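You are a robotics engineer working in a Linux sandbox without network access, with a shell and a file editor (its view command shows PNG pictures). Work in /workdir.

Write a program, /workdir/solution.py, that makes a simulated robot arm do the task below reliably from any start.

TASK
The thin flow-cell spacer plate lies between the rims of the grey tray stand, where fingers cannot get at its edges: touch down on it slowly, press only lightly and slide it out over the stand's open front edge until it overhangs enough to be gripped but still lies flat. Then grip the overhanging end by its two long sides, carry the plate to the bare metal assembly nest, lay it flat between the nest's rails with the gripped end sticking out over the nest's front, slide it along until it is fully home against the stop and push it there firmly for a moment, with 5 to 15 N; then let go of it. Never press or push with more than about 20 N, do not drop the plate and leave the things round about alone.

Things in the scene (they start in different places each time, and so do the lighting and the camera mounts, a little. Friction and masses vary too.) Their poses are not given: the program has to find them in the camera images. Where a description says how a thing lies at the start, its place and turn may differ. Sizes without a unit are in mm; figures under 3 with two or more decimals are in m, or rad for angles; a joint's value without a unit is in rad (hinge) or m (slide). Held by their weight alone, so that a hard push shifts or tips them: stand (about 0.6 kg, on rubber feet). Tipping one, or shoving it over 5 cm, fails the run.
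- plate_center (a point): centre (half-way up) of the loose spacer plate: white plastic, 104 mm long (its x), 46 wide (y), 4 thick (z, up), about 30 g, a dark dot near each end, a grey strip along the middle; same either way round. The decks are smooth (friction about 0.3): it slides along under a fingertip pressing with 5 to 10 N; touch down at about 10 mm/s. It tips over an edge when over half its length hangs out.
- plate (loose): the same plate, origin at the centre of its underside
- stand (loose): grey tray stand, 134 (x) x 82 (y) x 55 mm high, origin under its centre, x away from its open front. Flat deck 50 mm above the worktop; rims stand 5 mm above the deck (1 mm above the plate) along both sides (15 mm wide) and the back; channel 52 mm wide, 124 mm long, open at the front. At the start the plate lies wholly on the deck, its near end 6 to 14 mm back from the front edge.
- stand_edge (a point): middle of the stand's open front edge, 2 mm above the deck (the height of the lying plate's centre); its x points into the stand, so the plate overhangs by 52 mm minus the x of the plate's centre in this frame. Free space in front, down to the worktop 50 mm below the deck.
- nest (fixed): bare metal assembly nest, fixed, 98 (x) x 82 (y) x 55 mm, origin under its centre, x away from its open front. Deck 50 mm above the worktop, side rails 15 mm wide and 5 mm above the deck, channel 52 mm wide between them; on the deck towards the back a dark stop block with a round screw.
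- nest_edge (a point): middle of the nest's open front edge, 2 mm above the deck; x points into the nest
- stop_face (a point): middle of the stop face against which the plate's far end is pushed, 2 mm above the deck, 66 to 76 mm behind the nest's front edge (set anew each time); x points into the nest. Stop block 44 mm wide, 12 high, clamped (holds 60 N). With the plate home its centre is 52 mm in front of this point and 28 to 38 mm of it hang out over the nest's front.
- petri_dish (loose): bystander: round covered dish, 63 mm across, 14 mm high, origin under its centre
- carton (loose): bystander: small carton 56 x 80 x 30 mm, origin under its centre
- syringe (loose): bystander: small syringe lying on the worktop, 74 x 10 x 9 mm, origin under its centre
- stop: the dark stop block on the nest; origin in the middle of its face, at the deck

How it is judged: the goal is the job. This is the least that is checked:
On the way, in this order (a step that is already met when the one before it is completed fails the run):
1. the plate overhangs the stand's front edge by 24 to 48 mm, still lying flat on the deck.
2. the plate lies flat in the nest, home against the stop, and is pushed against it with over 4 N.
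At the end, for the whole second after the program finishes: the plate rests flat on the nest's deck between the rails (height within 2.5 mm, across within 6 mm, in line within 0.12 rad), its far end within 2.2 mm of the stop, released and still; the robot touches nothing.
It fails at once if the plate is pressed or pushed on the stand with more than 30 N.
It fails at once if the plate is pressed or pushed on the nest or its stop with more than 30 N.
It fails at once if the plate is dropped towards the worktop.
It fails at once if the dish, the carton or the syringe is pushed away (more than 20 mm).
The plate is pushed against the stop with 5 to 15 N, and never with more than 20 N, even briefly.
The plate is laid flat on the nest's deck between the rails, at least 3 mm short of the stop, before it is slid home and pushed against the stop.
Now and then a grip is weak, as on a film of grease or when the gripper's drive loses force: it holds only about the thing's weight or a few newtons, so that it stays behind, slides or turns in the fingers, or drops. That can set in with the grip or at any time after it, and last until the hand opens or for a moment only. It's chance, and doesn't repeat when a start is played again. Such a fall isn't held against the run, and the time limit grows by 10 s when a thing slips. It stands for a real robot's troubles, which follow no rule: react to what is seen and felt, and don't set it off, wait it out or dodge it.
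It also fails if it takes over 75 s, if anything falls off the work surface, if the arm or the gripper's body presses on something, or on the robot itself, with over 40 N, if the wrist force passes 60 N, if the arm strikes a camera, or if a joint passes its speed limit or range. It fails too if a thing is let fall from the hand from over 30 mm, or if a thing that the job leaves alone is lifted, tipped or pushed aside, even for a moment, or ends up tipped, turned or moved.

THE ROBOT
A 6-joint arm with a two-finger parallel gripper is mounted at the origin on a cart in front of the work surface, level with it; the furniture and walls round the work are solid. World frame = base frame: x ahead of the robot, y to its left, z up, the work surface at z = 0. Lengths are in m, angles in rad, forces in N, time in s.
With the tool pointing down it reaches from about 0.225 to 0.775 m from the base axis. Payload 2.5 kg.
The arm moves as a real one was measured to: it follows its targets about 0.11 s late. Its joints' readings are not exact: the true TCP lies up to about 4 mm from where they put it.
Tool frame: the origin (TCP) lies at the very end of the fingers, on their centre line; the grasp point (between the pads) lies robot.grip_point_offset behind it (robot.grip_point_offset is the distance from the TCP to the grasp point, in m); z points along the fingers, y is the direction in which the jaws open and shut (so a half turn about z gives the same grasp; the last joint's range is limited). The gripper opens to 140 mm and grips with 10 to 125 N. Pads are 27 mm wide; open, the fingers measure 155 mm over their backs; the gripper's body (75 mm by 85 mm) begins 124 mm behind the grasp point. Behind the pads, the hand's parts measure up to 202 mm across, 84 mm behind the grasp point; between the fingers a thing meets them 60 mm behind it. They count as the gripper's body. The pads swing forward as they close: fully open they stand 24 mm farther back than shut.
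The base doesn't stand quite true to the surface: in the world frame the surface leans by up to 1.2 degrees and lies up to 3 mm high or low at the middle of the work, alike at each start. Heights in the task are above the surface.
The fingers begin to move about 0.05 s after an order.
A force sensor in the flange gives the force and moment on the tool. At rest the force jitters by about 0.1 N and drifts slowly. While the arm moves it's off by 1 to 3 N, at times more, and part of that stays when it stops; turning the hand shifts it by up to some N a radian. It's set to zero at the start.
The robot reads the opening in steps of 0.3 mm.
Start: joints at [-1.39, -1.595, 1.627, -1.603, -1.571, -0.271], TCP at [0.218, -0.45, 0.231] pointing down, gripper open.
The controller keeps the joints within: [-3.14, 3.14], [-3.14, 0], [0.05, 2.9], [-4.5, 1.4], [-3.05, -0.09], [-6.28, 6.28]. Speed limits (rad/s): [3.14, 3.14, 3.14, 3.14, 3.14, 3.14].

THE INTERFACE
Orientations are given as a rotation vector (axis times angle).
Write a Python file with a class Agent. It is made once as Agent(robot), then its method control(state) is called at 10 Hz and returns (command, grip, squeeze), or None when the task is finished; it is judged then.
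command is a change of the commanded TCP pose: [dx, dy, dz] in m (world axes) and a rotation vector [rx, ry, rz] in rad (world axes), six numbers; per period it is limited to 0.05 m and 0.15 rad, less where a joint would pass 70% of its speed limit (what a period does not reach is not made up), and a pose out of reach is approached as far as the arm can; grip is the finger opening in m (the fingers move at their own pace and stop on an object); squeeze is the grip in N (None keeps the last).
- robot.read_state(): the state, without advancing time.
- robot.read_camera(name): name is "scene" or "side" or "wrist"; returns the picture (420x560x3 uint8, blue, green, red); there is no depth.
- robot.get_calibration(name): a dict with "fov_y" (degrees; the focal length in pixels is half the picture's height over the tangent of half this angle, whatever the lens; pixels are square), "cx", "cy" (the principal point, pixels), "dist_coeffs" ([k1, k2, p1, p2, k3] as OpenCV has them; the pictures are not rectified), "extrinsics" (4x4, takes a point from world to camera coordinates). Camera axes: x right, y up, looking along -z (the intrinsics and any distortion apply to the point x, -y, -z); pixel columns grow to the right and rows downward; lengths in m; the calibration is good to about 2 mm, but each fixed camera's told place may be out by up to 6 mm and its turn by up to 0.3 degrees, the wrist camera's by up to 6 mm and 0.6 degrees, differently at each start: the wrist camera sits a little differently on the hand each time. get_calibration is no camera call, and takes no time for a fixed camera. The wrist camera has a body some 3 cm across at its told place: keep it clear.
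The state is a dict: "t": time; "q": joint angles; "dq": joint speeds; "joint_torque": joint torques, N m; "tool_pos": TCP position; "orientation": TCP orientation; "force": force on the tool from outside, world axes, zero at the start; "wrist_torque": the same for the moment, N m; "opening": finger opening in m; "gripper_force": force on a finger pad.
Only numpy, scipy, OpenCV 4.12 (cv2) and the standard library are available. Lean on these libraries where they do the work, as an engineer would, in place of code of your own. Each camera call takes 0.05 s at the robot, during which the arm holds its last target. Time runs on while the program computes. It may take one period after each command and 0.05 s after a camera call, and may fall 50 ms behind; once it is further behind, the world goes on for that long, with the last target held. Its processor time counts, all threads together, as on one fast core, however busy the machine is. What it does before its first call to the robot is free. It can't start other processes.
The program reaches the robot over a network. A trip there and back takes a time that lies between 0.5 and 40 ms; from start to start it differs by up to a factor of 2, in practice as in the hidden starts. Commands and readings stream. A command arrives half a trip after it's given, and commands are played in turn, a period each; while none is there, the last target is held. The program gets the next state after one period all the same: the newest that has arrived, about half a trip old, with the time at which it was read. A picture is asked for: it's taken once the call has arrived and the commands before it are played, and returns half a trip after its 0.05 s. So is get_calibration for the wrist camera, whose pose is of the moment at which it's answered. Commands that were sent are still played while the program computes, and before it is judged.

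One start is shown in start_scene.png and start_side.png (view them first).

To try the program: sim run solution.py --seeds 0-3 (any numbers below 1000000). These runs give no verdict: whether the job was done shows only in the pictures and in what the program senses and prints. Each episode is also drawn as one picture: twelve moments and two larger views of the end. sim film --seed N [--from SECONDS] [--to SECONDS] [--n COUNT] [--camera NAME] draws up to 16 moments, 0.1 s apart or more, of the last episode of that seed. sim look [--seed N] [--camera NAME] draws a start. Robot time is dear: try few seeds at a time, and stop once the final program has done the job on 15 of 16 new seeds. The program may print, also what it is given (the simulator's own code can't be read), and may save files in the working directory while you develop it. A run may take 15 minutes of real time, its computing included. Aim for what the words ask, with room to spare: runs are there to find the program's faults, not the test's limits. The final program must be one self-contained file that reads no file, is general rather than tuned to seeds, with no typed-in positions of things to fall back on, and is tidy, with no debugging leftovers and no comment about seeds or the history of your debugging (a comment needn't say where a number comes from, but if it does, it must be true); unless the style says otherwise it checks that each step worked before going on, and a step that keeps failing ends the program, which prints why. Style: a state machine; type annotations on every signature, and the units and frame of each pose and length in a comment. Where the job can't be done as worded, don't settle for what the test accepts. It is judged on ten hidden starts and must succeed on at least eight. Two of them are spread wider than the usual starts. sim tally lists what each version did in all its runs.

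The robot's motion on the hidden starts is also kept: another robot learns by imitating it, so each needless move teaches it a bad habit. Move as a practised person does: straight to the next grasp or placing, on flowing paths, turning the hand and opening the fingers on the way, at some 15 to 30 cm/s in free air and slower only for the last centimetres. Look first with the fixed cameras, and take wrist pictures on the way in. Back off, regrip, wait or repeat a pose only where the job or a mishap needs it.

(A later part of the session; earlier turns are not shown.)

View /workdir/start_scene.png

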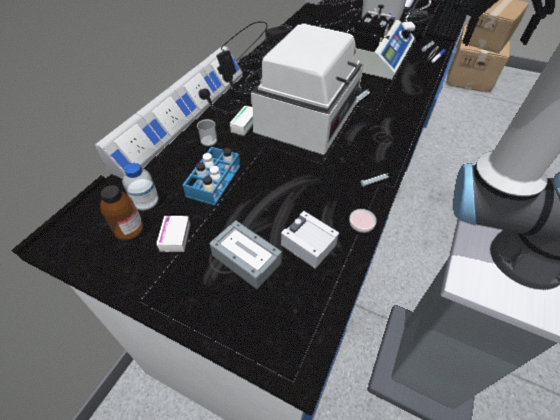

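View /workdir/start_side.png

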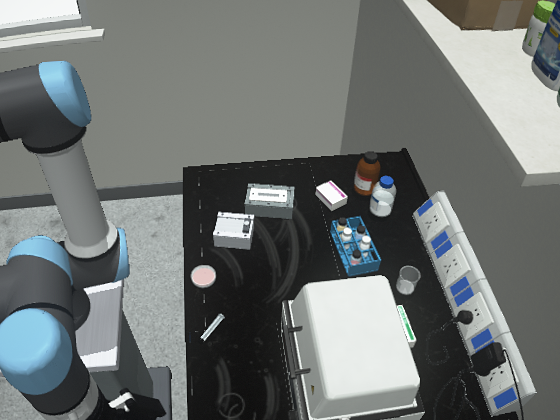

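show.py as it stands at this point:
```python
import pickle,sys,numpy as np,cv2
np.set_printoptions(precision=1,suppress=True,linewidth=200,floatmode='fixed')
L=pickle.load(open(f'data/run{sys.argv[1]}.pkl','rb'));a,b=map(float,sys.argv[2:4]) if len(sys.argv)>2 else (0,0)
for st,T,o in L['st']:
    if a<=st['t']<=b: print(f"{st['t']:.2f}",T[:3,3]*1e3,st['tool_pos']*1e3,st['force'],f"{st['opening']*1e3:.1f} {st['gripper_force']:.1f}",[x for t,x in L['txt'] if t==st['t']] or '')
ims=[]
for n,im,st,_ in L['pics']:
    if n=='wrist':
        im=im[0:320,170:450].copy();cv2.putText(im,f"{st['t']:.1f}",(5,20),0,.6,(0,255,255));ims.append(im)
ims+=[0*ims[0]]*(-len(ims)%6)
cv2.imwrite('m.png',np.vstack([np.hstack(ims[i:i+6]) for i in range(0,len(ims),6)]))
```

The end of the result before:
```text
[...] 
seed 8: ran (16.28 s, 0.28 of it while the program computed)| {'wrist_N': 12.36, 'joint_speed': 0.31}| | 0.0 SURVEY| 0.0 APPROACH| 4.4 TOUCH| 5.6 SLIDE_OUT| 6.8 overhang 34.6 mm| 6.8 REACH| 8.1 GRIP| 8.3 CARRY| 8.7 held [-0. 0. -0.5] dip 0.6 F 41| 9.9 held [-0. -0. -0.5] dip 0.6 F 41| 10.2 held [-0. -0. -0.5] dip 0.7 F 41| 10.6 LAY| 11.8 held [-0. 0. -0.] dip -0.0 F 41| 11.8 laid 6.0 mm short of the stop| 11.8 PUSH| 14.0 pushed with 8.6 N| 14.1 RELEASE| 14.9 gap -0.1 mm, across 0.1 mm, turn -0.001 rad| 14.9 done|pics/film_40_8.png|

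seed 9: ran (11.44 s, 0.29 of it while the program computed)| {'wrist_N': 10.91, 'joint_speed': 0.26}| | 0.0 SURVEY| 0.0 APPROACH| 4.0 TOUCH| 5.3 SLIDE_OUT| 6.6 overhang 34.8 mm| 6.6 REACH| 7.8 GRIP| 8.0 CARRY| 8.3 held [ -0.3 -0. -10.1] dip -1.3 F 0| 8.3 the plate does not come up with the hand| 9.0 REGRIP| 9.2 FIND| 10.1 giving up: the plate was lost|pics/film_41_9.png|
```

```bash
cd /workdir; python3 show.py 3 4.5 5.3;  python3 show.py 3 10.2 13.6; python3 show.py 9 7.6 11
```

View /workdir/m.png

```text
4.56 [518.2 -42.1  54.7] [518.2 -42.1  56.1] [-2.1 -0.1 -0.3] 0.0 0.0 
4.66 [518.2 -42.1  54.0] [518.2 -42.1  55.4] [-1.9  0.2  0.1] 0.0 0.0 
4.76 [518.2 -42.1  53.3] [518.2 -42.1  54.7] [-2.0  0.5 -0.5] 0.0 0.0 
4.86 [518.2 -42.1  53.8] [518.3 -42.1  54.4] [-6.0  1.6 11.9] 0.0 5.9 
4.96 [515.3 -42.2  53.8] [518.5 -42.2  54.3] [-7.2  1.5 14.8] 0.0 7.5 ['SLIDE_OUT']
5.12 [510.4 -42.3  53.7] [518.2 -42.2  54.4] [0.7 0.5 4.9] 0.0 2.6 
5.22 [505.4 -42.5  53.7] [515.8 -42.3  54.3] [ 0.7 -0.2  4.3] 0.0 2.6 
10.20 [428.8 347.0  46.5] [428.9 343.7  58.1] [-1.3 -0.7 -0.0] 43.4 40.7 
10.30 [428.8 347.1  44.5] [428.8 345.8  52.3] [-1.5 -0.8 -0.5] 43.4 40.7 
10.40 [428.8 347.1  44.0] [428.7 346.7  47.4] [-1.3  0.4 -2.0] 43.4 40.7 ['LAY']
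10.50 [428.8 347.1  43.5] [428.7 347.0  44.9] [-2.0  0.0 -0.2] 43.4 40.7 
10.60 [428.8 347.1  43.0] [428.7 347.1  44.0] [-1.5  0.4 -0.7] 43.4 40.7 
10.70 [428.8 347.1  42.5] [428.7 347.1  43.5] [-1.2 -0.1 -0.8] 43.4 40.7 
10.80 [428.8 347.1  42.0] [428.7 347.1  43.0] [-1.3  0.2 -0.7] 43.4 40.7 
10.90 [428.8 347.1  41.5] [428.7 347.1  42.5] [-1.3 -0.3 -0.9] 43.4 40.7 
11.00 [428.8 347.1  41.0] [428.7 347.1  42.0] [-1.2  0.0  0.4] 43.4 40.8 
11.10 [428.8 347.1  41.7] [428.8 347.1  41.7] [-2.1 -0.4  3.1] 43.4 41.0 
11.20 [430.3 346.8  41.7] [428.9 347.1  41.5] [-2.7 -0.4  4.3] 43.4 41.1 ['held [-0.1  0.  -0.4] dip -1.2 F 41', 'laid 6.3 mm short of the stop', 'PUSH']
11.37 [432.1 346.5  41.7] [429.1 347.1  41.8] [-2.2  0.2  1.9] 43.4 40.9 
11.47 [433.5 346.3  41.7] [430.3 346.9  41.8] [-2.6  0.3  1.0] 43.4 40.9 
11.57 [434.0 346.2  41.7] [431.9 346.7  41.8] [-2.8  0.4  1.4] 43.4 40.9 
11.67 [434.5 346.1  41.7] [433.3 346.4  41.9] [-2.1  0.2  1.3] 43.4 40.9 
11.77 [435.0 346.1  41.8] [434.0 346.3  41.9] [-2.6 -0.3  1.4] 43.4 40.9 
11.87 [435.5 346.0  41.8] [434.5 346.2  41.9] [-2.2 -0.2  0.9] 43.4 40.9 
11.97 [436.0 345.9  41.8] [435.0 346.1  41.9] [-2.2  0.0  1.1] 43.4 40.9 
12.07 [436.5 345.8  41.8] [435.4 346.1  41.9] [-4.3  0.1  2.2] 43.4 41.0 
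12.17 [436.3 345.8  41.8] [435.5 346.1  41.9] [-7.3 -0.0  4.3] 43.4 41.2 
12.27 [436.3 345.8  42.0] [435.6 346.1  41.8] [-10.0   0.2   5.8] 43.4 41.3 
12.37 [436.4 345.8  42.1] [435.6 346.1  41.9] [-8.8  0.1  4.5] 43.4 41.2 
12.47 [436.6 345.8  42.2] [435.6 346.1  41.9] [-8.4  0.3  2.9] 43.4 41.1 
12.57 [436.7 345.8  42.2] [435.6 346.0  41.9] [-8.6  1.0  2.2] 43.4 41.0 
12.67 [436.8 345.8  42.3] [435.6 346.0  42.0] [-9.3  1.2  1.7] 43.4 41.0 
12.77 [436.8 345.7  42.3] [435.6 346.0  42.0] [-9.5  1.2  2.0] 43.4 41.0 
12.87 [436.9 345.7  42.3] [435.7 346.0  42.0] [-10.2   1.1   1.8] 43.4 41.0 
12.97 [436.9 345.7  42.3] [435.7 346.0  42.0] [-10.7   1.4   1.2] 43.4 41.0 
13.07 [437.0 345.7  42.4] [435.7 346.0  42.0] [-10.9   1.9   1.1] 43.4 41.0 
13.17 [437.0 345.7  42.4] [435.7 346.0  42.0] [-11.0   1.5   1.7] 43.4 41.0 
13.27 [435.7 345.9  42.4] [435.7 346.0  42.0] [-11.0   1.6   1.1] 43.4 41.0 ['pushed with 8.5 N']
13.37 [435.7 345.9  42.4] [435.6 346.1  42.0] [-8.7  1.7 -0.1] 43.4 40.9 ['RELEASE']
13.47 [435.7 345.9  42.4] [435.5 346.0  42.2] [-1.0 -0.3 -0.9] 51.2 0.0 
13.57 [435.0 346.0  45.3] [435.7 346.0  42.4] [-1.5  0.5 -1.1] 60.0 0.0 
7.68 [461.7  97.6  42.7] [461.8  97.6  44.8] [-1.2  2.3 -0.3] 60.0 0.0 
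7.78 [461.7  97.6  42.7] [461.7  97.6  43.1] [-0.9  2.4 -0.2] 60.0 0.0 ['GRIP']
7.88 [461.7  97.6  42.7] [461.7  97.6  42.7] [-1.0  2.0 -0.4] 52.2 0.0 
7.98 [461.7  97.6  45.5] [461.8  97.6  42.8] [-1.8  2.2  2.5] 43.4 41.0 ['CARRY']
8.15 [461.7  97.6  53.7] [461.7  97.6  43.2] [-1.0  2.6 -1.1] 43.4 40.7 
8.25 [461.7  97.6  62.3] [461.5  97.6  46.1] [-0.5  2.0 -0.9] 45.8 2.5 
8.35 [461.8  97.6  60.1] [461.7  97.6  53.1] [-1.7  1.9 -1.3] 45.8 0.0 ['held [ -0.3  -0.  -10.1] dip -1.3 F 0', 'the plate does not come up with the hand']
8.51 [461.8  97.6  55.8] [462.0  97.6  61.5] [-1.0  1.7 -0.4] 33.9 0.0 
8.61 [461.8  97.6  51.5] [461.9  97.6  59.9] [-1.4  2.6 -0.5] 33.9 0.0 
8.71 [461.8  97.6  47.3] [461.8  97.6  56.2] [-1.2  2.9 -0.1] 33.9 0.0 
8.81 [461.8  97.6  43.9] [461.8  97.6  52.0] [-1.0  2.3  0.6] 33.9 0.3 
8.91 [461.8  97.6  42.8] [461.8  97.6  47.8] [0.2 2.1 0.1] 33.9 0.2 
9.01 [461.8  97.6  42.8] [461.7  97.6  44.6] [-1.1  2.2 -1.4] 33.9 0.1 ['REGRIP']
9.11 [461.8  97.6  42.8] [461.7  97.6  43.2] [-1.3  1.8 -0.6] 42.0 0.0 
9.21 [461.8  97.6  42.8] [461.8  97.6  42.9] [-0.9  1.8  0.4] 59.7 0.0 ['FIND']
9.38 [461.8  97.6  42.8] [461.8  97.6  42.8] [-1.1  2.2 -0.2] 60.0 0.0 
9.47 [461.8  97.6  42.8] [461.8  97.6  42.8] [-1.0  2.1 -0.0] 60.0 0.0 
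9.57 [461.8  97.6  42.8] [461.8  97.6  42.8] [-1.4  1.8  0.1] 60.0 0.0 
9.68 [461.8  97.6  42.8] [461.8  97.6  42.8] [-1.1  2.2  0.4] 60.0 0.0 
9.78 [461.8  97.6  42.8] [461.8  97.6  42.8] [-0.9  1.9  0.1] 60.0 0.0 
9.88 [461.8  97.6  42.8] [461.8  97.6  42.8] [-1.1  2.0 -0.1] 60.0 0.0 
9.97 [461.8  97.6  42.8] [461.8  97.6  42.8] [-1.2  1.9  0.2] 60.0 0.0 
10.07 [461.8  97.6  42.8] [461.8  97.6  42.8] [-1.0  2.1  0.1] 60.0 0.0 ['giving up: the plate was lost']
```

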